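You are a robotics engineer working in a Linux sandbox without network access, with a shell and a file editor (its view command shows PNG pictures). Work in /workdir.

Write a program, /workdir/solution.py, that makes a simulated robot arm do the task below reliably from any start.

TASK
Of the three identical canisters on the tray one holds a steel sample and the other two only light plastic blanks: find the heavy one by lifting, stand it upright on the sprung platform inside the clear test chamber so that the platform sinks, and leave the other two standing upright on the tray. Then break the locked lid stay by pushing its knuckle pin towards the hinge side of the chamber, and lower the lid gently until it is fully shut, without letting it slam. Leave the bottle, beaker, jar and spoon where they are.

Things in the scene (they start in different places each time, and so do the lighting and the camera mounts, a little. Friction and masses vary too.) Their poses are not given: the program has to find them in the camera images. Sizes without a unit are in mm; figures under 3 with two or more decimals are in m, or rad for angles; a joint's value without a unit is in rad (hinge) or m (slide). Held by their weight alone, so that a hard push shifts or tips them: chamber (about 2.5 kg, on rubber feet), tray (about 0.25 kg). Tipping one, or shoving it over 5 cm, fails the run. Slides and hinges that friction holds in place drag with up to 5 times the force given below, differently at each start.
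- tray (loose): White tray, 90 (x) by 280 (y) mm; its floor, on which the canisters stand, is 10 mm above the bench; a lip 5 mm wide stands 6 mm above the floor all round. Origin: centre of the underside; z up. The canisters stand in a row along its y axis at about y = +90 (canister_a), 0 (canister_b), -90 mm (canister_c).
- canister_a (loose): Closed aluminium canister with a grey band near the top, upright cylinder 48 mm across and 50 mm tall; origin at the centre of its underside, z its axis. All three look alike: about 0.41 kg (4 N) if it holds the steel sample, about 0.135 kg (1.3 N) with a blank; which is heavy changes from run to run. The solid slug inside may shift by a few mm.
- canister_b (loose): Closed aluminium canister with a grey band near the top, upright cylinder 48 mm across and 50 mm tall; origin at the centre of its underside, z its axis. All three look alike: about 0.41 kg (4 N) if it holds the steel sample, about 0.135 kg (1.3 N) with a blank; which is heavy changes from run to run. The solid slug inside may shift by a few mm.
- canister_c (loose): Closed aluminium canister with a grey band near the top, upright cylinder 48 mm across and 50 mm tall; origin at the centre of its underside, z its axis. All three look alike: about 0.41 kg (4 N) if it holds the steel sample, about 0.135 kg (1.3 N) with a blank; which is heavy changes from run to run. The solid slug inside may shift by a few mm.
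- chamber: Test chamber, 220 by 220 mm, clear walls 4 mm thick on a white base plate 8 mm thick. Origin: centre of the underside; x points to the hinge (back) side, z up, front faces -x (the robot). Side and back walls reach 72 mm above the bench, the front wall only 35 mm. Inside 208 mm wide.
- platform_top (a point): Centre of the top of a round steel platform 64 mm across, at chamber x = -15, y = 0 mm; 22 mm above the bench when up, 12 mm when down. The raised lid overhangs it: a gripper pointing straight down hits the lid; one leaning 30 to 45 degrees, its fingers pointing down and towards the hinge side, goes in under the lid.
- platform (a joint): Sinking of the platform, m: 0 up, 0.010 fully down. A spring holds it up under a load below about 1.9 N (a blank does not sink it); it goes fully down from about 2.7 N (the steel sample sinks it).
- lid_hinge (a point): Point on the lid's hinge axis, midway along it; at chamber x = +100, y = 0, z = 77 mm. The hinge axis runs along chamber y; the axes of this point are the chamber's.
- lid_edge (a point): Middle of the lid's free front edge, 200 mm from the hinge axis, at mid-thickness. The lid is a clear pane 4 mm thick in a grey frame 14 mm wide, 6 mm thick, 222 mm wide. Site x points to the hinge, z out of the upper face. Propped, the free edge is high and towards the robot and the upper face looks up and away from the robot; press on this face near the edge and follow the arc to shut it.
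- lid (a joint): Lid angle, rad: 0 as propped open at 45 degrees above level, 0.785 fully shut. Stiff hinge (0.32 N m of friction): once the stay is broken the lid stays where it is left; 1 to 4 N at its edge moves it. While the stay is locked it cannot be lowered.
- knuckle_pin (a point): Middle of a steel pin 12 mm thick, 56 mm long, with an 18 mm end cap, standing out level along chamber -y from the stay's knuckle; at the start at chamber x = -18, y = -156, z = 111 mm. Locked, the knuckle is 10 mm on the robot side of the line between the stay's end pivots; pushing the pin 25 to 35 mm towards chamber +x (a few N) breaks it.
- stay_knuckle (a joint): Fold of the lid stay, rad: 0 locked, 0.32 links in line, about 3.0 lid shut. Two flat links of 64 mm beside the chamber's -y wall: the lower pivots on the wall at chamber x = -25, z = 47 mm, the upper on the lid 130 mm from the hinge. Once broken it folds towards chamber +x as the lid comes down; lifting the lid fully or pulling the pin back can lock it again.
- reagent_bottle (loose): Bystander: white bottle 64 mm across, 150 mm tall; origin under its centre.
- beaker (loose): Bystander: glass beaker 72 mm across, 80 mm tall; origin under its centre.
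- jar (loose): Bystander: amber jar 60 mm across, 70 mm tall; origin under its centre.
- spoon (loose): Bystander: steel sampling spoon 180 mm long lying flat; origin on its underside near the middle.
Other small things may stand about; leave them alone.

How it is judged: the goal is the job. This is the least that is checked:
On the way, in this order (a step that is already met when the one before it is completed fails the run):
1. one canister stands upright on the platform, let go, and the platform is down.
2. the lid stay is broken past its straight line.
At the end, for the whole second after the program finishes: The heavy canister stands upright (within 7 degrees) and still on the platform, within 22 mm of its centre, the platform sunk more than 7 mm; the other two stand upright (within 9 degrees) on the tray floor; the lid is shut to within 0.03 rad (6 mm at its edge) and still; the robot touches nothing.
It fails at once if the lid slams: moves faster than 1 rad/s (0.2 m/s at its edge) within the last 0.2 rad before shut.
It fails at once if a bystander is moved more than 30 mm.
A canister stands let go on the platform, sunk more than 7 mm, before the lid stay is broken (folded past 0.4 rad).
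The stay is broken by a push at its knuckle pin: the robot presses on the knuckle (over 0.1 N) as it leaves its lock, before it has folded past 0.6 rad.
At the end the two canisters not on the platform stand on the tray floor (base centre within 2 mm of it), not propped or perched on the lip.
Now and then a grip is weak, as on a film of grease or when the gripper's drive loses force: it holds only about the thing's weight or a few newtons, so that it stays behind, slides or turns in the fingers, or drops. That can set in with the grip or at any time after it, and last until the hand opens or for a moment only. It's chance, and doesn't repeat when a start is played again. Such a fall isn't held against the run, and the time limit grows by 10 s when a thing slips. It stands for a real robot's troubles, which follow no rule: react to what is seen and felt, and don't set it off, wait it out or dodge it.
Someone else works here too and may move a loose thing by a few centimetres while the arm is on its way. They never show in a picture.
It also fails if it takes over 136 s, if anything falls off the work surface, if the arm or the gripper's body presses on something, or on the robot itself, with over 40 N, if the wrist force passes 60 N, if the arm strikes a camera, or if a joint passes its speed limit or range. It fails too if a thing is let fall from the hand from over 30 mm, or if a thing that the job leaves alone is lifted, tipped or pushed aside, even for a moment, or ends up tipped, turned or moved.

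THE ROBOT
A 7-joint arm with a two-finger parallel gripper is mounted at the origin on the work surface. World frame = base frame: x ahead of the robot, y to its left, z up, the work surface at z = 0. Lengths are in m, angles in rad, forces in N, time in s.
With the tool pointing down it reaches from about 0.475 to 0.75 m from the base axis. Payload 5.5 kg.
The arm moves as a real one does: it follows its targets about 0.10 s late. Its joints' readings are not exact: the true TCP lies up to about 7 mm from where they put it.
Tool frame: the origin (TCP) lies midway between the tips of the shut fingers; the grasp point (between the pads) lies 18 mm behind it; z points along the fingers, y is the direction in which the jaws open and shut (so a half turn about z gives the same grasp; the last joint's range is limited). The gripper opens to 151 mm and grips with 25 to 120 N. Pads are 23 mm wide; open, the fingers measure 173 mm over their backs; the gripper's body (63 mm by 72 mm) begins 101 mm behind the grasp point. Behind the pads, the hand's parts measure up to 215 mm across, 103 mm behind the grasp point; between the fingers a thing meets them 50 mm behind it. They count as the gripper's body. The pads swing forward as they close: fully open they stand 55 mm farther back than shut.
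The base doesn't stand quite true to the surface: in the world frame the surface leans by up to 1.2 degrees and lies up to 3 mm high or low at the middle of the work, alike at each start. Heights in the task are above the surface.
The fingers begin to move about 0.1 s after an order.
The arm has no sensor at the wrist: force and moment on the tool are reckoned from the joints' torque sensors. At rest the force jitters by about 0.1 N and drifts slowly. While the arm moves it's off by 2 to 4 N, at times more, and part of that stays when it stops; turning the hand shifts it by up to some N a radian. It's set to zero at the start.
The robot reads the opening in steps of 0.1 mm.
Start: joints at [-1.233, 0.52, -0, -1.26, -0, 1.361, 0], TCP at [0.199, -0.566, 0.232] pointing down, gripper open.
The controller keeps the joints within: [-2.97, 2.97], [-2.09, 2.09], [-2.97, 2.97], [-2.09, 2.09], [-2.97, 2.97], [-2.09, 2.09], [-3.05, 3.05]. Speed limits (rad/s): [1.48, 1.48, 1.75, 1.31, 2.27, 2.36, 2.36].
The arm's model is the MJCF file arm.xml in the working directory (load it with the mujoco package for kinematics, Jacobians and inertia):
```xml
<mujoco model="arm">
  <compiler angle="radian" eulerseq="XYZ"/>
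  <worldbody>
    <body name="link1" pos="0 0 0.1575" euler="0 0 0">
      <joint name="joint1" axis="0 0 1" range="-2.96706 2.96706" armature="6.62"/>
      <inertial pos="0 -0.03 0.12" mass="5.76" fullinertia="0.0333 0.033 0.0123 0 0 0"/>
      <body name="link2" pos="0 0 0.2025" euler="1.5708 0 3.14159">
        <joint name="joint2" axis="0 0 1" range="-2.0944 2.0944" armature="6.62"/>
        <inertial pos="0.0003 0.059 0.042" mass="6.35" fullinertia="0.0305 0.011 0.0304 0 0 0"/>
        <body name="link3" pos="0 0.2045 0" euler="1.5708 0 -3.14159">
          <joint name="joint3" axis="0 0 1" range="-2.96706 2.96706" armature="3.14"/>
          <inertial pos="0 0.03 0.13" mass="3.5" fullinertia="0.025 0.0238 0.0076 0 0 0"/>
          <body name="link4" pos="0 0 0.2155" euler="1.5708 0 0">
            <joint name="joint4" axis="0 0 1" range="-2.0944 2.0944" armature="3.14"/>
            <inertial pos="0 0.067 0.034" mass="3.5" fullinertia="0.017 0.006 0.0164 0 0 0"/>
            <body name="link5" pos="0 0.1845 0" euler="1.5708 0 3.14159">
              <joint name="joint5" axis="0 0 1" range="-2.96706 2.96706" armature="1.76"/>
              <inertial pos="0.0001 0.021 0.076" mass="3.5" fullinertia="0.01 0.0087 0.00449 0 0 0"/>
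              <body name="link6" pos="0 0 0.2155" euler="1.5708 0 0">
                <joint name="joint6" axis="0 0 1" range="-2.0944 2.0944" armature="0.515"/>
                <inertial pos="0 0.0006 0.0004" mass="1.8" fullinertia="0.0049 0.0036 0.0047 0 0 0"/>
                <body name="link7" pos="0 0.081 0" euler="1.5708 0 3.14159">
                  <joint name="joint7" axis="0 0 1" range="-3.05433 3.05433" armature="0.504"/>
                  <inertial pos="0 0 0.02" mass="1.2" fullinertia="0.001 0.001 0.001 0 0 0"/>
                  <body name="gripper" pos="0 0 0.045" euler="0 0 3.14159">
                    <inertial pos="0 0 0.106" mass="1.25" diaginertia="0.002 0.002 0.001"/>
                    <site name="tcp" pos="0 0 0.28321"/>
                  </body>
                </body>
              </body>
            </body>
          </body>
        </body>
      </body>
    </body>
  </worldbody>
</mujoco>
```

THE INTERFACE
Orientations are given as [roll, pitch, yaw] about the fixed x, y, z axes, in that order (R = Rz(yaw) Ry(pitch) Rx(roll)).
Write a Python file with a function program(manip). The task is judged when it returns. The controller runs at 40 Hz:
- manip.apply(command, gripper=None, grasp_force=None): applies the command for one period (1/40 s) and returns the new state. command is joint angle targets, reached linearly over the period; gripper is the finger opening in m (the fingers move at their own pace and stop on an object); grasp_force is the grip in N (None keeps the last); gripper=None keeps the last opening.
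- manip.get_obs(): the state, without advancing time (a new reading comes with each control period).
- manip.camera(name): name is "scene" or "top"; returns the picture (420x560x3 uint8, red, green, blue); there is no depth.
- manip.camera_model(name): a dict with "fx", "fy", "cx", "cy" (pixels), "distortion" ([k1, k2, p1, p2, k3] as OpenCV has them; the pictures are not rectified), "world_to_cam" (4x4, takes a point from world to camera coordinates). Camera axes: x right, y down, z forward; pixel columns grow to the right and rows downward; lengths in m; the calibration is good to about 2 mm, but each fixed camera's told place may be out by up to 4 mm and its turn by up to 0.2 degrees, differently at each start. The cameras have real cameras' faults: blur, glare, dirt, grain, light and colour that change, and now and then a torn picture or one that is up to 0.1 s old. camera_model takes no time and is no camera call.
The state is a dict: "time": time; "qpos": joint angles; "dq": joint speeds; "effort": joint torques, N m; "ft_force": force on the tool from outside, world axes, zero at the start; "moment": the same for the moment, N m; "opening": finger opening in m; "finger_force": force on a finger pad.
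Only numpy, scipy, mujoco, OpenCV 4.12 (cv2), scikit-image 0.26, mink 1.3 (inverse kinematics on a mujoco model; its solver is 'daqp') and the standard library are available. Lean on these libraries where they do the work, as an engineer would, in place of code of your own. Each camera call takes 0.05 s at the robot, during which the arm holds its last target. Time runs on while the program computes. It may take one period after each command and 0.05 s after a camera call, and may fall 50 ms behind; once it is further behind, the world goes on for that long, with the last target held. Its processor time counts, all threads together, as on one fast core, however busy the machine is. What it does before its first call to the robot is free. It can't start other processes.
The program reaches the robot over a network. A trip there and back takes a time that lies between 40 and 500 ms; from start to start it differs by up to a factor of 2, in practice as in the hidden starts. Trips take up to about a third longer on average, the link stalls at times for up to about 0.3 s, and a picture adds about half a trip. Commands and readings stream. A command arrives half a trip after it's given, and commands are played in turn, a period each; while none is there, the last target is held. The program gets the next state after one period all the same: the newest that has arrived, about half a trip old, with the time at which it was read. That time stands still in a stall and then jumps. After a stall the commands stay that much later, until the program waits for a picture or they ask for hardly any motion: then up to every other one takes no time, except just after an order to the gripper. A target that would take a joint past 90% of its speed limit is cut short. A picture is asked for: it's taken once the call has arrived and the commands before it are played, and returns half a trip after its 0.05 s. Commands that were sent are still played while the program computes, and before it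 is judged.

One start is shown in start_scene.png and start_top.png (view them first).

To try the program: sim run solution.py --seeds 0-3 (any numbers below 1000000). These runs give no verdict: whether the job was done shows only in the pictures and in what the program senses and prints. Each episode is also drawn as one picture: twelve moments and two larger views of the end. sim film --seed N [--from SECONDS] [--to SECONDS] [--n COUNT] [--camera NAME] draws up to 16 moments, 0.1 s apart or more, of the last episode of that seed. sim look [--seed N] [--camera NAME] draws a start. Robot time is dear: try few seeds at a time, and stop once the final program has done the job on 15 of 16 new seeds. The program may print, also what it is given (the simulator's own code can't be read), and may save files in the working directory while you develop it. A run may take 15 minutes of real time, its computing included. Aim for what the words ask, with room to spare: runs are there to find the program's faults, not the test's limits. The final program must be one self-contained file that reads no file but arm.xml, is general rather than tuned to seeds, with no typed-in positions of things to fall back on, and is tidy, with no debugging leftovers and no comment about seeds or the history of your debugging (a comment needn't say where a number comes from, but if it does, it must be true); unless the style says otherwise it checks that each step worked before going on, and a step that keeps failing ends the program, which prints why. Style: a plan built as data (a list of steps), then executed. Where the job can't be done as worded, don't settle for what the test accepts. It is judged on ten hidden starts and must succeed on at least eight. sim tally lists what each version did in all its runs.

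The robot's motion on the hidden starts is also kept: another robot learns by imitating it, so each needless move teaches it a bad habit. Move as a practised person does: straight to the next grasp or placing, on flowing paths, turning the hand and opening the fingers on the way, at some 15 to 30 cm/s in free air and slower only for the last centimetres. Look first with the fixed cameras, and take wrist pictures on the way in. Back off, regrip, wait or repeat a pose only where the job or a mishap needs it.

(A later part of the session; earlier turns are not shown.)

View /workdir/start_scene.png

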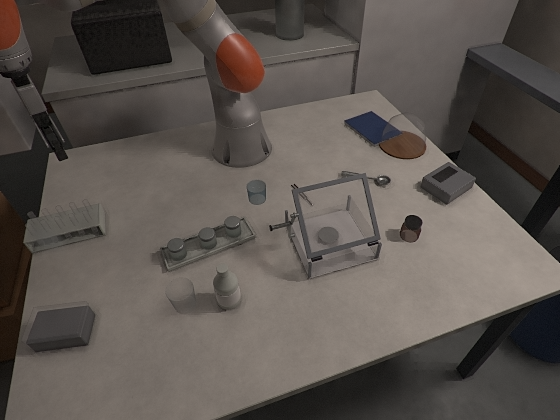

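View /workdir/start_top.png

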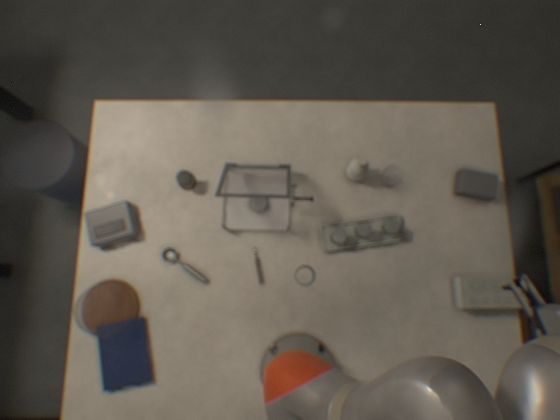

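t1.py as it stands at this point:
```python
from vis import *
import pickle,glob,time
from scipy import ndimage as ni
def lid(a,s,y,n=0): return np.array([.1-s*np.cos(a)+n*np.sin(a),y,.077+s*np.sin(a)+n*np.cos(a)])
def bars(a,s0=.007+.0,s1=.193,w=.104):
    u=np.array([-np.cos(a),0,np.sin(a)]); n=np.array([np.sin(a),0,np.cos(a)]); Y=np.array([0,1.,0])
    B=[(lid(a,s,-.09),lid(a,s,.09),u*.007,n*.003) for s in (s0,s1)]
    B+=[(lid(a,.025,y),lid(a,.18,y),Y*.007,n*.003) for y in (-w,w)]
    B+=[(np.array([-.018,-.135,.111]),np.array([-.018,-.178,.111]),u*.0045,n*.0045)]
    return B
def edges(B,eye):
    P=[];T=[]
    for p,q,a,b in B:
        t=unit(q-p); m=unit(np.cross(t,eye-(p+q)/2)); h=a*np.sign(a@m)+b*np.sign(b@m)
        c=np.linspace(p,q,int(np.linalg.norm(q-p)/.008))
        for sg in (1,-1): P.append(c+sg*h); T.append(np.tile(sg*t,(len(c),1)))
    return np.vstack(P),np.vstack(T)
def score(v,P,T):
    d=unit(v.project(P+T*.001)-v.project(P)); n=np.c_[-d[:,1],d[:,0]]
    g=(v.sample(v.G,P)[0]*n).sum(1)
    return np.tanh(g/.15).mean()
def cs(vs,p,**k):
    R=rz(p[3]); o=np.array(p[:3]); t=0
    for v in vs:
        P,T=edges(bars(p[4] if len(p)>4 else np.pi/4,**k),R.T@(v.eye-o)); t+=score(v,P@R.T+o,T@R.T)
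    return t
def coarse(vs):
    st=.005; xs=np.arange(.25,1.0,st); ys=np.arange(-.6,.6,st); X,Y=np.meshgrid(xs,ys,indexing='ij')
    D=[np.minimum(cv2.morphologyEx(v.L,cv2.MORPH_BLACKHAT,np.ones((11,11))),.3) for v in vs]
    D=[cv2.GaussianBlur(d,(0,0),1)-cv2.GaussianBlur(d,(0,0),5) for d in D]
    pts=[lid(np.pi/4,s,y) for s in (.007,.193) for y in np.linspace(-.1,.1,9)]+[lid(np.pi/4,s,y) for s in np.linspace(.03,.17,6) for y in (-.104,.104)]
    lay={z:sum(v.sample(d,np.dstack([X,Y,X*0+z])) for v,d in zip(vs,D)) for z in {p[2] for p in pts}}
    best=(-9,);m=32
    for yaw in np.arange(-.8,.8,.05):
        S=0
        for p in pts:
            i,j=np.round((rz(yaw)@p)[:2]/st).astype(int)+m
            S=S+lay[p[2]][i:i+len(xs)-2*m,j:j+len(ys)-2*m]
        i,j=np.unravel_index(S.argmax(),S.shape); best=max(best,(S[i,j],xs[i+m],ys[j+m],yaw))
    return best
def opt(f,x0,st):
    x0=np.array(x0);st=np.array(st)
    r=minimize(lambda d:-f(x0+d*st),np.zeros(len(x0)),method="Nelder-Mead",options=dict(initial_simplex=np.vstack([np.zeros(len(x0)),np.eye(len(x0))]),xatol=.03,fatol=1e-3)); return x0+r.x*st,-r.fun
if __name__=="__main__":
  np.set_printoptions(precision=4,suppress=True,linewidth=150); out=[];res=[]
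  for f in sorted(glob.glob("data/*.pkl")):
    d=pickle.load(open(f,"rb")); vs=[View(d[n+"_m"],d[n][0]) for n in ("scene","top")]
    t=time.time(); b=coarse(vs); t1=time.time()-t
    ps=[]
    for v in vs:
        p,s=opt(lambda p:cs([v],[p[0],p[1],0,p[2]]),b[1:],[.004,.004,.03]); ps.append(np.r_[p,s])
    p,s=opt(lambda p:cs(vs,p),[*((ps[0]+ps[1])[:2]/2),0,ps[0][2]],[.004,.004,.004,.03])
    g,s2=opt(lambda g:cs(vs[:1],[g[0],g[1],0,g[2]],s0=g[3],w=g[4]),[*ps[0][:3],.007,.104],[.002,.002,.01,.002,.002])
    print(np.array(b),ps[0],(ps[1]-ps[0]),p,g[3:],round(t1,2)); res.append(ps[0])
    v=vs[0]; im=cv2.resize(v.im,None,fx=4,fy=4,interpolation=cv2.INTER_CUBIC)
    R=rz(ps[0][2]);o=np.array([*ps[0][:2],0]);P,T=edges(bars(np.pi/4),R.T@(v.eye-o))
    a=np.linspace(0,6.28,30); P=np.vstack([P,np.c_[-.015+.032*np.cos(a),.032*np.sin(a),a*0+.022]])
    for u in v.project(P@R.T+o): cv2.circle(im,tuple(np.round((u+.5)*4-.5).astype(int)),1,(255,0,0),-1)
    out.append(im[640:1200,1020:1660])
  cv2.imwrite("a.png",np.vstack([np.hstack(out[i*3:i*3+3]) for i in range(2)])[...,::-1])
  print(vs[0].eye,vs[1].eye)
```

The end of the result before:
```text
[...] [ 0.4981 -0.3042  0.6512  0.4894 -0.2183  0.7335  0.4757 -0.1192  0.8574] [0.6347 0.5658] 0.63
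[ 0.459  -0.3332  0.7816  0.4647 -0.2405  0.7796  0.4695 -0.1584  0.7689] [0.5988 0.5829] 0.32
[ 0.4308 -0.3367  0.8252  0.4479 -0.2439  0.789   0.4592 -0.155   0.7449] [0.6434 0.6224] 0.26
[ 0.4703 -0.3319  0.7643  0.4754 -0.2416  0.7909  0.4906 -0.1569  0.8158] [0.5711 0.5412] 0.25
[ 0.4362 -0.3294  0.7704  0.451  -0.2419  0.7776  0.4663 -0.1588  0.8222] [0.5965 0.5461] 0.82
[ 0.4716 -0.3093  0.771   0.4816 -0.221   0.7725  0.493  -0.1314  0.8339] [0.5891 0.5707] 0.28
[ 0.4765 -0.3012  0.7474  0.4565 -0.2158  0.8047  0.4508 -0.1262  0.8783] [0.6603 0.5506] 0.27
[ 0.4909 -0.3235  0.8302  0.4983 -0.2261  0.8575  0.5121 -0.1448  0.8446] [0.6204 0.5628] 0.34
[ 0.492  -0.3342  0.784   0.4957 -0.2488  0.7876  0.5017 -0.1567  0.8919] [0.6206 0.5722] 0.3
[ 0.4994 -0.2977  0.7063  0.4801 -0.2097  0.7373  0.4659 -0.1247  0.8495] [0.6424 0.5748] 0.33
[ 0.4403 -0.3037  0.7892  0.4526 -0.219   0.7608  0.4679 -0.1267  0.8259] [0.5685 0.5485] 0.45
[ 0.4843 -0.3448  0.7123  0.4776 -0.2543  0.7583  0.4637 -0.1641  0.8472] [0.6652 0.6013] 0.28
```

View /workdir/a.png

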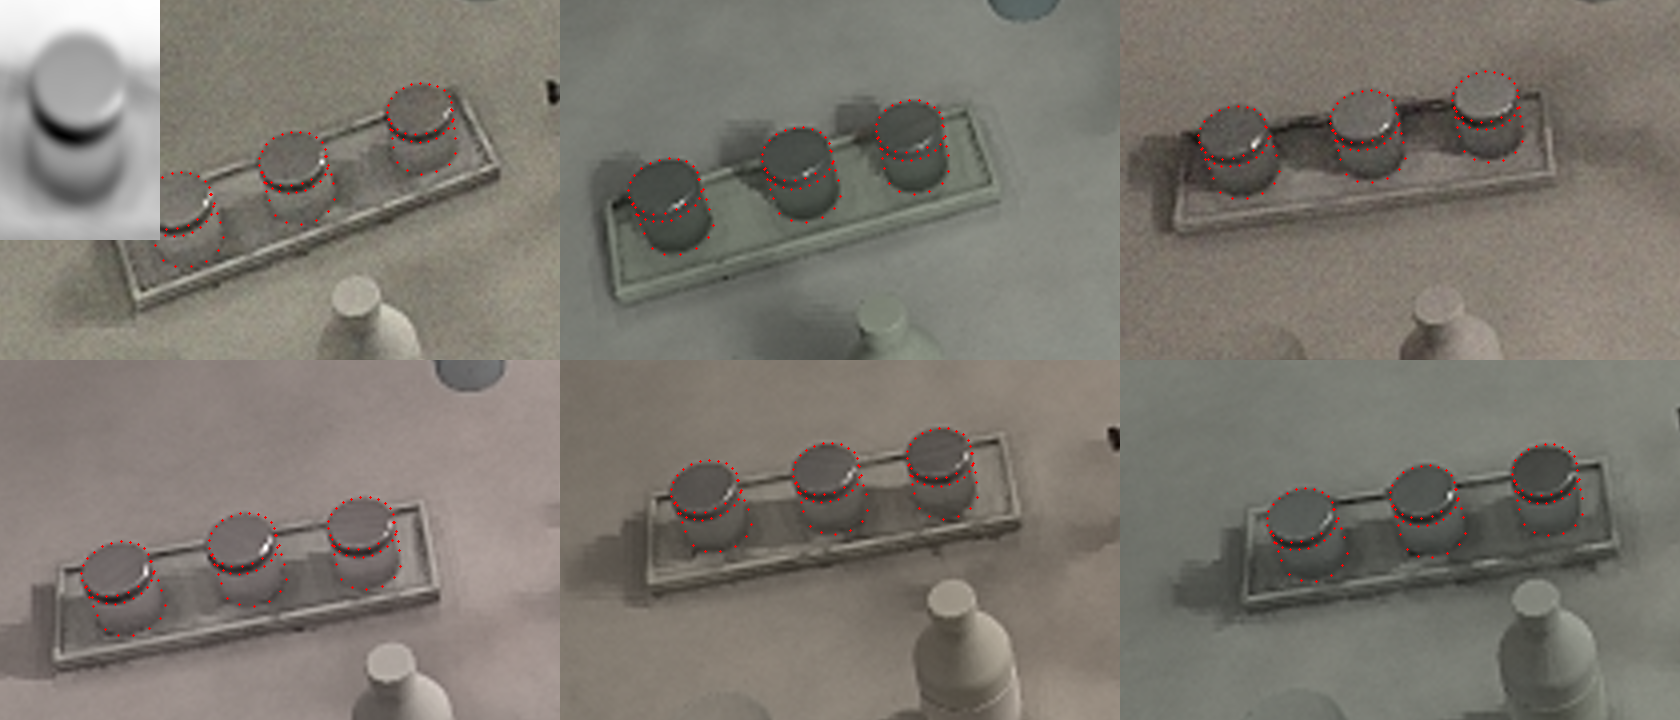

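```bash
cd /workdir; cat > exp1_body.py <<'E'
import mujoco, mink, pickle, time
DT=.025
def hand_rot(az,lean):
    z=np.array([np.sin(lean)*np.cos(az),np.sin(lean)*np.sin(az),-np.cos(lean)]); y=np.array([-np.sin(az),np.cos(az),0])*SG
    return np.c_[np.cross(y,z),y,z]
model=mujoco.MjModel.from_xml_path("arm.xml"); cfg=mink.Configuration(model)
cfg.update(np.array([-1.233,.52,0,-1.26,0,1.361,0])); R0=cfg.get_transform_frame_to_world("tcp","site").rotation().as_matrix()
SG=np.sign(R0[:,1]@[-np.sin(-1.233),np.cos(-1.233),0])
def reach_az(p,lean):
    r=np.hypot(*p[:2]);h=.391*np.sin(lean);dz=p[2]+.391*np.cos(lean)-.36
    return np.arctan2(p[1],p[0])-np.arccos(np.clip((r*r+h*h+dz*dz-.43**2)/(2*r*h),-1,1))
class Arm:
    def __init__(s,m):
        s.m=m; s.o=m.get_obs(); cfg.update(s.o["qpos"]); s.log=[]; s.tag=""
        T=cfg.get_transform_frame_to_world("tcp","site"); s.pose=np.r_[T.translation()-.018*R0[:,2],-1.233,0]
        s.task=mink.FrameTask("tcp","site",1,.5); s.post=mink.PostureTask(model,[0,0,.02,0,0,0,0]); s.post.set_target(np.zeros(7)); s.lim=[mink.ConfigurationLimit(model)]
    def step(s,p,g=None,f=None):
        R=hand_rot(*p[3:]); s.task.set_target(mink.SE3.from_rotation_and_translation(mink.SO3.from_matrix(R),p[:3]+.018*R[:,2]))
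        s.post.set_target(cfg.q*.97)
        for i in range(2): cfg.integrate_inplace(mink.solve_ik(cfg,[s.task,s.post],1,"daqp",1e-6,limits=s.lim),1)
        s.pose=p; s.o=s.m.apply(cfg.q,g,f); s.log.append(dict(s.o,cmd=cfg.q,pose=p,tag=s.tag))
    def move(s,legs,g=None):
        P=[s.pose]
        for p,v in legs:
            d=p-P[-1]; n=int(np.ceil(max(np.linalg.norm(d[:3])/v,np.linalg.norm(d[3:])/.9)/DT))+1; P+=list(np.linspace(P[-1],p,n)[1:])
        w=np.hanning(17)[1:-1];w/=w.sum();P=np.pad(P,((14,14),(0,0)),'edge')
        for p in np.array([np.convolve(c,w,'valid') for c in P.T]).T: s.step(p,g)
    def hold(s,t,g=None,f=None):
        for i in range(int(t/DT)): s.step(s.pose,g,f)
def find(v):
    xs=np.arange(.35,.6,.003);ys=np.arange(-.4,-.08,.003);X,Y=np.meshgrid(xs,ys,indexing='ij');C=np.c_[X.ravel(),Y.ravel(),X.ravel()*0+.012]
    S=cscore(v,C,can_edges(C.mean(0),v.eye)).reshape(X.shape)
    pk=np.argwhere(S==ni.maximum_filter(S,21));pk=pk[np.argsort(-S[tuple(pk.T)])][:3]
    return sorted([np.array([xs[i],ys[j],.012]) for i,j in pk],key=lambda c:c[1])
def program(m):
    a=Arm(m); pics=[]; cm={n:m.camera_model(n) for n in("scene","top")}
    def pic():
        pics.append((a.tag,a.pose,m.camera("scene"),m.camera("top")))
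    pic(); cans=find(View(cm["scene"],pics[0][2])); L=np.radians(45); print(cans)
    for k,c in enumerate(cans):
        g=c+[0,0,.036]; az=min(reach_az(g,L),-1.4); G=np.r_[g,az,L]; z=hand_rot(az,L)[:,2]
        H=G+np.r_[-.03*z+[0,0,.04],0,0]
        a.tag="go%d"%k; a.move([(a.pose+[0,0,.055*(k>0),0,0],.2),(H,.25)],.085); a.hold(.5); pic()
        a.tag="down%d"%k; a.move([(G,.1)]); a.hold(1)
        a.tag="close%d"%k; a.hold(1.6,.03,40)
        a.tag="lift%d"%k; a.move([(G+[0,0,.018,0,0],.08)]); a.hold(1.3); pic()
        a.tag="dip%d"%k; a.move([(G+[0,0,.010,0,0],.08)]); a.hold(1.2)
        a.tag="put%d"%k; a.move([(G,.04)]); a.hold(1)
        a.tag="open%d"%k; a.hold(1.2,.085)
    a.tag="up"; a.move([(a.pose+[0,0,.018,0,0],.08)]); a.hold(1.3)
    a.tag="dip"; a.move([(a.pose-[0,0,.008,0,0],.08)]); a.hold(1.3)
    a.tag="away"; a.move([(a.pose+[0,0,.08,0,0],.2),(np.array([.5,-.05,.2,-1.57,0]),.2)],0); a.hold(1.5);pic()
    f="log/%d.pkl"%(time.time()*1000); pickle.dump((a.log,pics,cm),open(f,"wb")); print(f)
E
mkdir -p log; (cat vis.py; echo "from scipy import ndimage as ni"; sed -n '3,14p' t3.py; cat exp1_body.py) > exp1.py; sed -n '3,15p' t3.py | tail -3; sim run exp1.py --seeds 0-2
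```

```text
    g=np.tanh((v.sample(v.G,C[:,None]+P)*n).sum(-1)/.06)
    return np.where(W==0,abs(g),g*W).mean(1)
out=[];tm=[]
seed 0: ran (50.8 s, 0.05 s of it while the program computed)
  peaks (forces smoothed over 0.04 s; joint_speed as a share of its limit): {'wrist_N': 8.35, 'joint_speed': 0.89}
  printed:
    [array([ 0.497, -0.304,  0.012]), array([ 0.488, -0.22 ,  0.012]), array([ 0.476, -0.118,  0.012])]
    log/1799218104180.pkl
seed 1: ran (51.27 s, 0.15 s of it while the program computed)
  peaks (forces smoothed over 0.04 s; joint_speed as a share of its limit): {'wrist_N': 14.33, 'joint_speed': 0.89}
  printed:
    [array([ 0.458, -0.334,  0.012]), array([ 0.464, -0.241,  0.012]), array([ 0.47 , -0.157,  0.012])]
    log/1799218103650.pkl
seed 2: ran (53.97 s, 0.1 s of it while the program computed)
  peaks (forces smoothed over 0.04 s; joint_speed as a share of its limit): {'wrist_N': 14.14, 'joint_speed': 0.89}
  printed:
    [array([ 0.47 , -0.31 ,  0.012]), array([ 0.482, -0.22 ,  0.012]), array([ 0.494, -0.133,  0.012])]
    log/1799218103232.pkl
seed 0 drawn, picture: /workdir/pics/film_15_0.png
seed 1 drawn, picture: /workdir/pics/film_15_1.png
seed 2 drawn, picture: /workdir/pics/film_15_2.png
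3 run
```

```bash
cd /workdir; cat > pl.py <<'E'
import pickle,glob,cv2,numpy as np
np.set_printoptions(precision=2,suppress=True,linewidth=170)
def plot(series,t,tags,W=1700,H=260,rng=None):
    im=np.full((H,W,3),255,np.uint8); lo,hi=rng or (min(s.min() for s in series),max(s.max() for s in series))
    X=lambda t_:((t_-t[0])/(t[-1]-t[0])*(W-1)).astype(int); Y=lambda v:(H-1-(np.asarray(v)-lo)/(hi-lo)*(H-1)).astype(int)
    st=10**np.floor(np.log10((hi-lo)/2)); st*=2 if (hi-lo)/st>12 else 1
    for v in np.arange(np.ceil(lo/st)*st,hi,st): cv2.line(im,(0,Y(v)),(W,Y(v)),(220,)*3); cv2.putText(im,"%.3g"%v,(0,Y(v)),0,.35,(0,0,0))
    k=0
    for i in range(len(t)):
        if i==0 or tags[i]!=tags[i-1]: k+=1; cv2.line(im,(X(t[i]),0),(X(t[i]),H),(180,)*3); cv2.putText(im,tags[i],(X(t[i]),10+10*(k%2)),0,.35,(0,0,0))
    for s,c in zip(series,[(0,0,255),(0,160,0),(255,0,0),(0,0,0)]): cv2.polylines(im,[np.c_[X(t),Y(s)].astype(np.int32)],False,c)
    cv2.line(im,(0,H-1),(W,H-1),(0,0,0))
    return im
if __name__=="__main__":
  out=[]
  for f in sorted(glob.glob("log/*.pkl")):
    L,pics,cm=pickle.load(open(f,"rb")); A=lambda k:np.array([l[k] for l in L]); t=A("time");tg=A("tag")
    out.append(plot(A("ft_force").T,t,tg,H=380,rng=(-10,10)))
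    for i in range(len(L)):
        if i==len(L)-1 or tg[i+1]!=tg[i]: print(tg[i],A("ft_force")[i-8:i].mean(0),A("moment")[i-8:i].mean(0),round(L[i]["opening"],4),round(L[i]["finger_force"],1),(L[i]["qpos"]-L[i]["cmd"])*1000)
  out.append(plot([A("opening")*1000,A("finger_force")],t,tg)); cv2.imwrite("a.png",np.vstack(out))
  P=[cv2.resize(p[2][110:330,120:400],None,fx=2,fy=2,interpolation=cv2.INTER_CUBIC) for p in pics[1:]]+[cv2.resize(pics[i][3][110:330,220:500],None,fx=2,fy=2,interpolation=cv2.INTER_CUBIC) for i in (5,6)]
  cv2.imwrite("b.png",np.clip(np.vstack([np.hstack(P[i*3:i*3+3]) for i in range(3)])[...,::-1]*1.4,0,255))
  print(A("cmd")[::150])
E
python pl.py
```

View /workdir/a.png

View /workdir/b.png

View /workdir/pics/film_15_0.png

```text
go0 [ 1.31  0.69 -0.12] [1.59 0.27 0.21] 0.085 0.0 [-1.47 -1.42  0.17 -0.87  0.59 -1.84 -2.73]
down0 [ 0.8  -0.7   0.62] [1.41 0.3  0.05] 0.085 0.0 [ 0.01 -0.   -0.   -0.   -0.   -0.   -0.  ]
close0 [0.14 0.52 7.2 ] [ 0.17  0.26 -0.09] 0.0466 40.5 [ 0.03 -0.22 -0.11  0.13 -0.11  0.83 -0.01]
lift0 [-0.38 -1.   -3.7 ] [2.3  0.37 0.13] 0.0466 41.6 [ 0.    0.15  0.08 -0.13  0.1  -0.52 -0.01]
dip0 [-0.08 -1.33 -3.09] [2.32 0.44 0.15] 0.0466 41.6 [ 0.    0.15  0.09 -0.12  0.09 -0.53  0.  ]
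put0 [-0.69  2.05  8.54] [ 0.17  0.28 -0.11] 0.0466 42.5 [ 0.05 -0.26 -0.05  0.14 -0.1   0.85 -0.  ]
open0 [ 0.09 -0.14  1.06] [1.4  0.32 0.03] 0.085 0.0 [ 0.   -0.    0.01 -0.01  0.    0.    0.  ]
go1 [0.15 0.93 0.07] [1.5  0.23 0.13] 0.085 0.0 [-21.17  -1.39   0.32  -5.13 -15.57 -11.83  -2.29]
down1 [-0.03 -0.31 -0.04] [1.38 0.25 0.05] 0.085 0.0 [ 0.   -0.   -0.01  0.    0.    0.01  0.01]
close1 [-0.49  0.08  5.24] [0.39 0.02 0.03] 0.0458 40.5 [ 0.03 -0.19 -0.07  0.12 -0.11  0.64  0.04]
lift1 [-0.72 -0.71 -0.97] [1.68 0.31 0.1 ] 0.0457 41.2 [ 0.    0.04  0.03 -0.04  0.04 -0.17 -0.  ]
dip1 [-1.47 -2.33 -0.13] [1.74 0.36 0.25] 0.0457 41.2 [ 0.    0.04  0.02 -0.02  0.04 -0.18  0.  ]
put1 [-1.24 -0.5   7.22] [0.42 0.24 0.03] 0.0457 41.7 [ 0.02 -0.17 -0.06  0.1  -0.09  0.71  0.03]
open1 [-0.47 -1.71  1.2 ] [1.44 0.34 0.17] 0.085 0.0 [ 0.01  0.    0.   -0.   -0.    0.01  0.01]
go2 [-0.21  0.28  0.86] [1.43 0.29 0.06] 0.085 0.0 [-29.84  -7.04   0.24 -17.7  -23.49 -20.74  -1.74]
down2 [ -1.75 -10.64   9.09] [-1.31 -0.09 -0.83] 0.085 0.0 [-0.4  -0.24 -0.92 -0.09 -0.19  2.14  0.29]
close2 [-0.36  0.5   6.12] [ 0.16  0.06 -0.12] 0.046 40.5 [ 0.01 -0.19 -0.11  0.1  -0.12  0.8   0.04]
lift2 [ 0.9  -0.65 -0.8 ] [1.69 0.36 0.06] 0.046 41.2 [ 0.    0.04  0.04 -0.03  0.03 -0.17 -0.01]
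dip2 [-0.28  0.24 -0.8 ] [1.67 0.34 0.01] 0.046 41.2 [-0.    0.03  0.03 -0.03  0.04 -0.17 -0.01]
put2 [-0.77  0.92  9.01] [ 0.21  0.34 -0.18] 0.046 41.9 [ 0.03 -0.21 -0.08  0.1  -0.12  0.84  0.04]
open2 [-1.76 -8.68  7.97] [-0.64  0.33 -0.78] 0.085 0.0 [-0.31 -0.15 -0.71 -0.17 -0.09  1.74  0.21]
up [ 0.11 -0.04 -0.13] [1.37 0.25 0.02] 0.085 0.0 [-0.   -0.    0.   -0.01  0.   -0.    0.  ]
dip [-0.13 -0.81  0.42] [1.4  0.28 0.09] 0.085 0.0 [-0.   -0.   -0.    0.01 -0.    0.01  0.  ]
away [-0.15 -0.78 -0.06] [0.02 0.   0.06] -0.0 0.0 [-0.    0.   -0.01  0.    0.   -0.    0.  ]
go0 [-0.26  3.86  1.2 ] [ 1.19  0.16 -0.05] 0.085 0.0 [-0.11 -0.12  0.01 -0.1   0.11 -0.26 -0.41]
down0 [-1.31  3.05  2.6 ] [ 1.07  0.17 -0.13] 0.085 0.0 [ 0.   -0.01 -0.    0.01 -0.   -0.01 -0.  ]
close0 [-1.84  4.58  9.01] [-0.02  0.19 -0.21] 0.0466 40.5 [ 0.04 -0.2  -0.06  0.13 -0.09  0.71 -0.03]
lift0 [-1.32  3.33  0.51] [ 1.4   0.19 -0.13] 0.0466 41.3 [ 0.    0.05  0.04 -0.04  0.03 -0.17  0.01]
dip0 [-0.38  2.45  1.13] [ 1.39  0.24 -0.04] 0.0466 41.2 [-0.    0.04  0.03 -0.05  0.03 -0.18 -0.01]
put0 [-1.17  4.61  9.54] [ 0.01  0.26 -0.17] 0.0466 41.9 [ 0.04 -0.22 -0.05  0.13 -0.09  0.73 -0.03]
open0 [-0.49  2.67  2.57] [ 1.08  0.2  -0.06] 0.085 0.0 [ 0.01 -0.    0.    0.    0.   -0.   -0.  ]
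go1 [-1.14  3.87  2.12] [ 1.15  0.18 -0.11] 0.085 0.0 [-0.13 -0.    0.03 -0.02 -0.18 -0.13 -0.04]
down1 [-0.17  1.26  2.08] [ 1.17  0.22 -0.01] 0.085 0.0 [-0.01 -0.   -0.01 -0.01  0.02 -0.   -0.  ]
close1 [-0.54  2.96  8.44] [ 0.08  0.16 -0.11] 0.0466 40.4 [ 0.04 -0.2  -0.06  0.12 -0.1   0.76  0.03]
lift1 [-0.33  2.18 -0.1 ] [ 1.5   0.24 -0.03] 0.0465 41.2 [ 0.    0.04  0.03 -0.03  0.03 -0.17 -0.  ]
dip1 [0.   2.46 0.85] [ 1.41  0.27 -0.01] 0.0465 41.2 [ 0.01  0.04  0.03 -0.04  0.05 -0.17  0.  ]
put1 [-1.17  4.04  9.37] [ 0.02  0.22 -0.19] 0.0465 42.0 [ 0.04 -0.22 -0.04  0.11 -0.09  0.79  0.02]
open1 [0.09 2.17 1.97] [ 1.14  0.23 -0.  ] 0.085 0.0 [-0.    0.    0.01 -0.    0.01 -0.    0.01]
go2 [-1.08  3.13  1.92] [ 1.19  0.23 -0.08] 0.085 0.0 [-0.15 -0.02  0.02 -0.06 -0.19 -0.15 -0.04]
down2 [-1.49  3.39  2.76] [ 1.02  0.22 -0.13] 0.085 0.0 [ 0.    0.   -0.01  0.   -0.    0.   -0.  ]
close2 [-2.85  5.3  10.5 ] [-0.24  0.2  -0.37] 0.046 40.2 [ 0.04 -0.21 -0.07  0.08 -0.08  0.92  0.04]
lift2 [-1.31  3.08 -2.54] [ 2.01  0.36 -0.1 ] 0.0454 42.4 [ 0.    0.12  0.1  -0.08  0.11 -0.54  0.01]
dip2 [ 0.16  2.05 -2.14] [2.02 0.42 0.03] 0.0454 42.4 [ 0.    0.12  0.09 -0.07  0.11 -0.55  0.01]
put2 [-2.88  6.41 15.76] [-0.94 -0.01 -0.35] 0.0454 44.0 [ 0.1  -0.4  -0.06  0.21 -0.17  1.41  0.07]
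open2 [-1.05  2.78  2.06] [ 1.1   0.23 -0.09] 0.085 0.0 [ 0.01  0.   -0.01 -0.   -0.    0.    0.01]
up [-1.77  2.69  0.58] [ 1.22  0.19 -0.14] 0.085 0.0 [-0.01  0.    0.    0.    0.   -0.01 -0.01]
dip [-0.92  2.14  0.31] [ 1.26  0.22 -0.08] 0.085 0.0 [ 0.01 -0.   -0.01  0.    0.   -0.    0.  ]
away [ 0.57 -0.14  0.79] [-0.07  0.02  0.05] 0.0 0.0 [0.01 0.   0.01 0.   0.   0.01 0.01]
go0 [ 1.55 -1.65 -4.17] [1.62 0.35 0.04] 0.085 0.0 [-0.08 -0.08  0.03 -0.09  0.06 -0.18 -0.26]
down0 [ 0.44 -1.72 -3.03] [ 1.56  0.41 -0.04] 0.085 0.0 [-0.    0.01 -0.    0.01  0.    0.   -0.01]
close0 [ 0.04 -0.21  2.36] [ 0.69  0.21 -0.05] 0.0458 40.4 [ 0.03 -0.21 -0.05  0.16 -0.1   0.57  0.03]
lift0 [ 0.49 -1.59 -5.19] [ 1.96  0.51 -0.02] 0.0458 41.1 [-0.    0.05  0.03 -0.04  0.04 -0.15 -0.  ]
dip0 [-0.37 -1.83 -5.21] [ 1.93  0.62 -0.16] 0.0458 41.1 [ 0.    0.04  0.03 -0.04  0.03 -0.17  0.  ]
put0 [-0.51 -0.31  3.37] [ 0.55  0.32 -0.2 ] 0.0458 41.8 [ 0.03 -0.21 -0.05  0.11 -0.08  0.66  0.03]
open0 [ 0.45 -2.09 -2.94] [ 1.5   0.39 -0.05] 0.085 0.0 [-0.   -0.   -0.   -0.   -0.    0.01  0.01]
go1 [-0.52 -1.29 -2.99] [ 1.56  0.5  -0.14] 0.085 0.0 [-0.05 -0.    0.02 -0.01 -0.16 -0.07 -0.04]
down1 [ 0.46 -1.51 -3.03] [ 1.57  0.4  -0.02] 0.085 0.0 [-0.    0.   -0.    0.    0.    0.01 -0.  ]
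close1 [0.61 0.55 3.75] [0.57 0.1  0.08] 0.0462 40.3 [ 0.06 -0.22 -0.03  0.19 -0.15  0.62  0.02]
lift1 [ 1.05 -0.7  -7.64] [2.58 0.53 0.1 ] 0.0461 41.5 [ 0.01  0.12  0.09 -0.1   0.11 -0.49 -0.01]
dip1 [ 0.21 -0.41 -6.17] [2.45 0.53 0.03] 0.0461 41.5 [ 0.01  0.13  0.09 -0.1   0.1  -0.51  0.  ]
put1 [-1.9   0.97  5.24] [ 0.43  0.46 -0.36] 0.0461 42.4 [ 0.06 -0.23 -0.01  0.11 -0.07  0.78  0.01]
open1 [-0.35 -1.46 -2.46] [ 1.51  0.46 -0.12] 0.085 0.0 [ 0.01  0.    0.   -0.    0.    0.   -0.  ]
go2 [ 0.65  1.19 -3.57] [1.8  0.41 0.06] 0.085 0.0 [-3.38 -0.44  0.28 -1.22 -2.72 -2.43 -0.77]
down2 [ 0.95 -0.79 -2.41] [1.56 0.31 0.07] 0.085 0.0 [ 0.    0.   -0.    0.   -0.    0.01  0.  ]
close2 [-0.06  0.68  3.79] [ 0.52  0.17 -0.04] 0.0458 40.3 [ 0.05 -0.19 -0.07  0.11 -0.12  0.72  0.04]
lift2 [ 0.39 -1.59 -5.34] [ 1.98  0.54 -0.04] 0.0458 41.2 [-0.01  0.05  0.03 -0.02  0.04 -0.18 -0.  ]
dip2 [ 0.27 -1.5  -4.4 ] [ 1.87  0.48 -0.04] 0.0458 41.2 [-0.    0.04  0.03 -0.02  0.04 -0.19  0.  ]
put2 [-0.89  1.35  5.05] [ 0.45  0.3  -0.17] 0.0458 41.9 [ 0.05 -0.2  -0.03  0.09 -0.08  0.8   0.02]
open2 [ 0.42 -0.49 -2.19] [1.57 0.35 0.04] 0.085 0.0 [ 0.  0.  0.  0.  0. -0.  0.]
up [ 0.88 -1.39 -2.93] [1.58 0.36 0.04] 0.085 0.0 [ 0.   -0.    0.01 -0.   -0.01 -0.   -0.  ]
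dip [ 0.04 -1.5  -2.88] [ 1.57  0.44 -0.07] 0.085 0.0 [ 0.01  0.01 -0.    0.   -0.    0.    0.01]
away [ 0.71 -0.79 -1.75] [-0.16 -0.1  -0.03] 0.0451 43.3 [ 0.01  0.05  0.   -0.06 -0.02 -0.01  0.  ]
[[-1.23  0.52  0.   -1.26 -0.    1.36  0.  ]
 [-0.07  0.7  -0.   -1.97 -1.33  0.79  2.47]
 [-0.07  0.66  0.   -1.98 -1.29  0.8   2.42]
 [-0.07  0.7  -0.   -1.97 -1.33  0.79  2.47]
 [ 0.12  0.68 -0.   -1.99 -1.19  0.87  2.51]
 [ 0.12  0.65  0.   -2.   -1.16  0.88  2.48]
 [ 0.12  0.69 -0.   -1.99 -1.19  0.86  2.52]
 [ 0.38  0.62 -0.   -1.96 -0.94  1.02  2.48]
 [ 0.35  0.66  0.   -1.96 -0.99  0.98  2.52]
 [ 0.35  0.7  -0.   -1.96 -1.01  0.96  2.56]
 [ 0.35  0.66  0.   -1.96 -0.99  0.98  2.52]
 [-0.1   0.34 -0.   -1.66 -0.    1.14  1.47]]
[ WARN:0@2.602] global loadsave.cpp:1063 imwrite_ Unsupported depth image for selected encoder is fallbacked to CV_8U.
```

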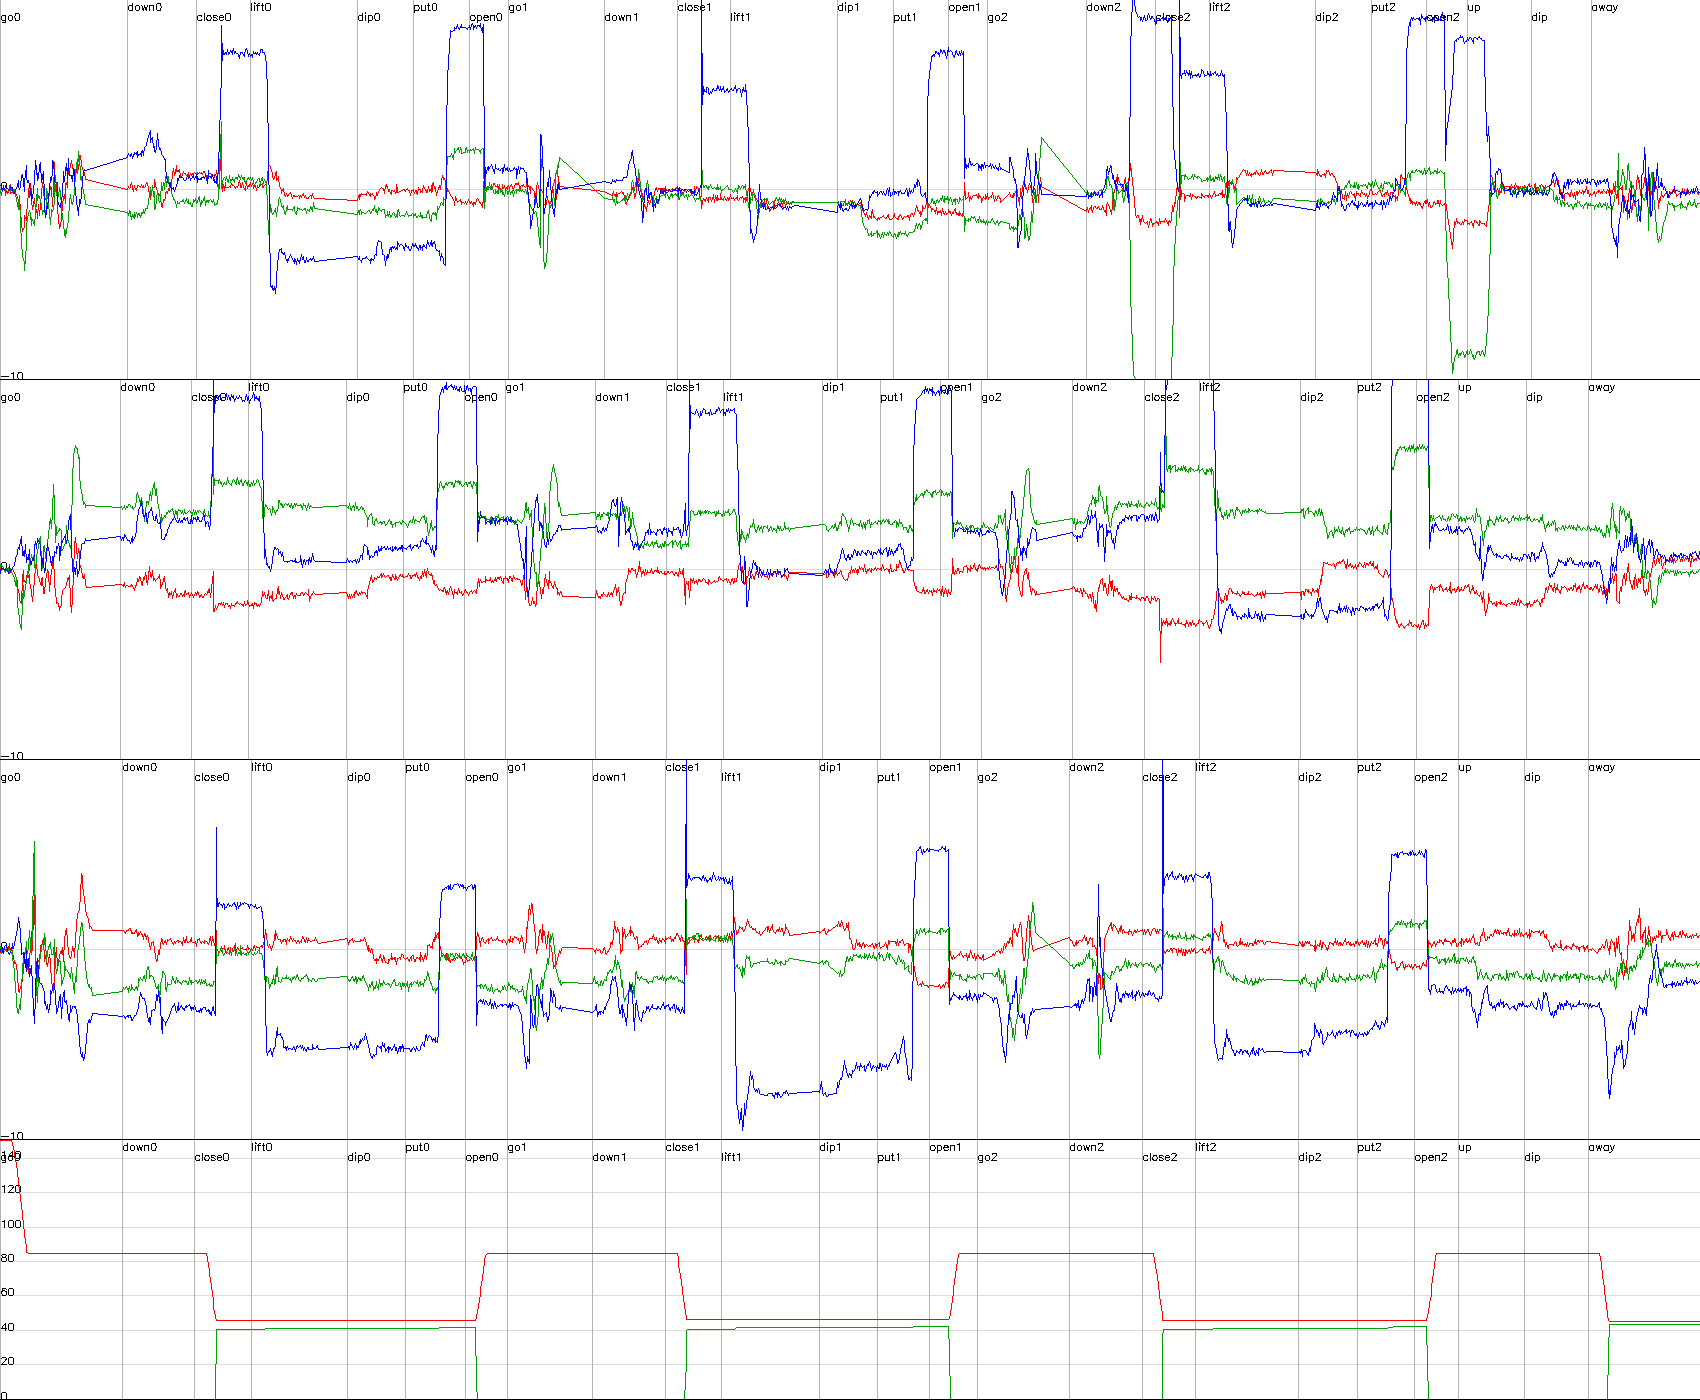

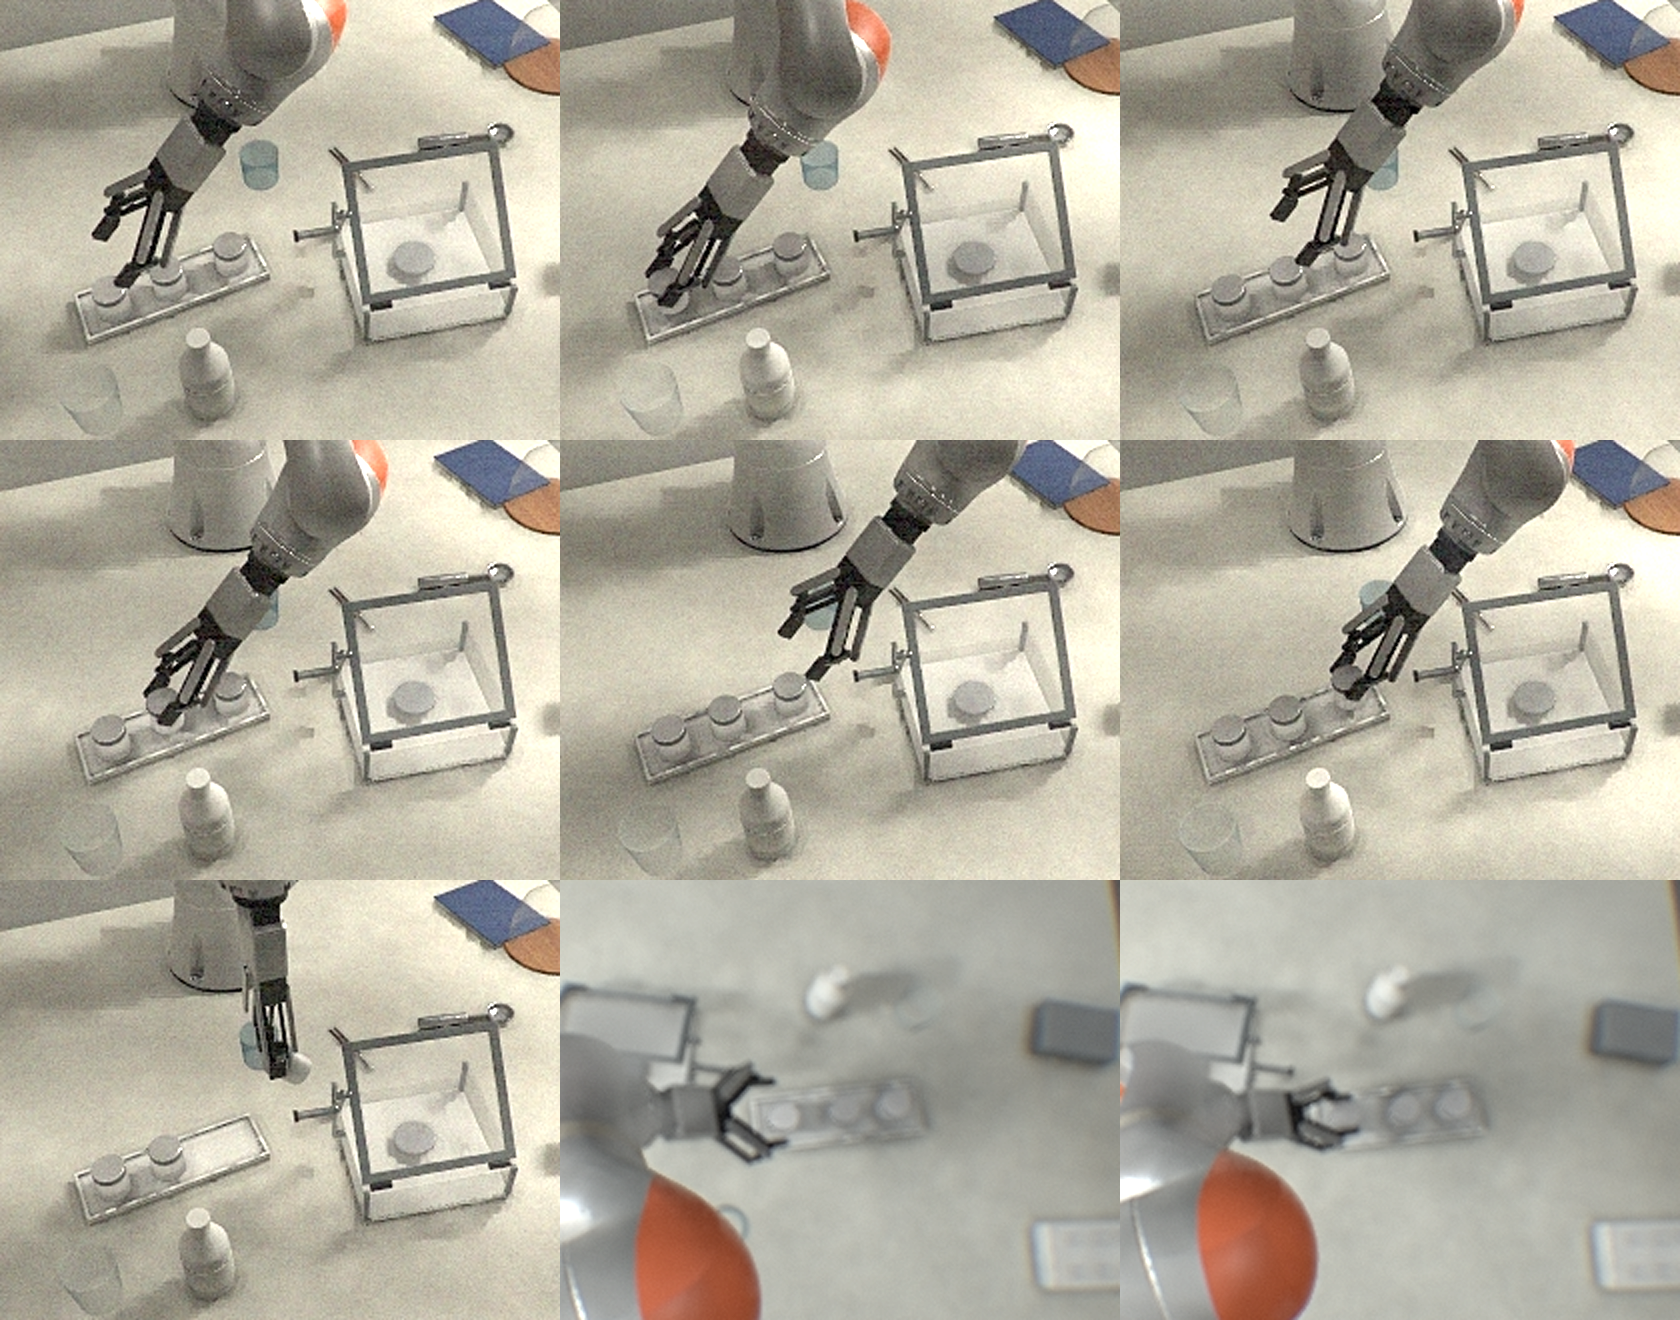

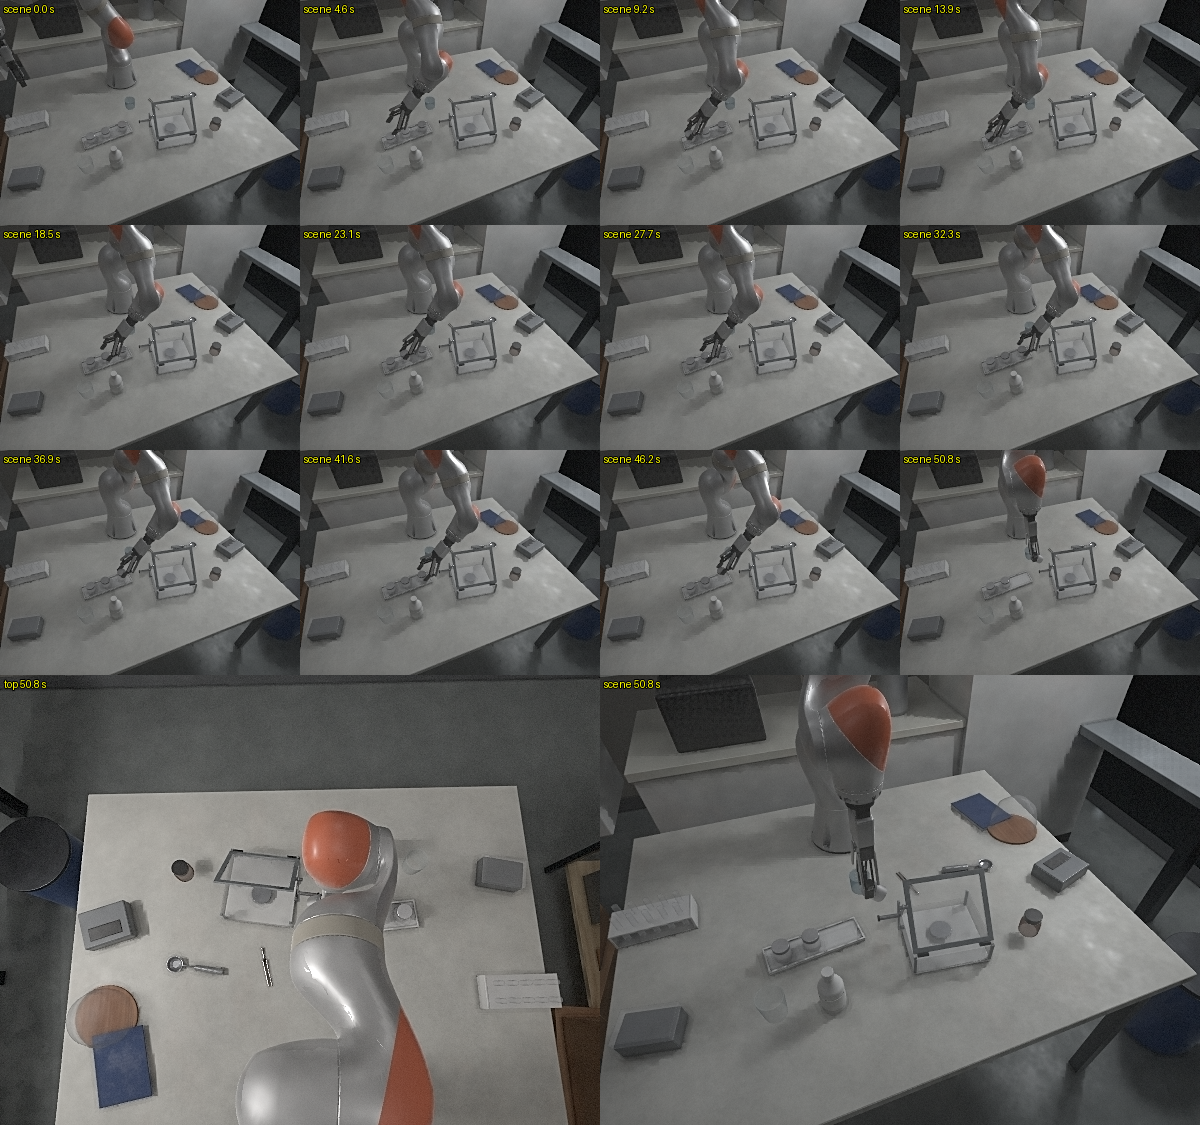

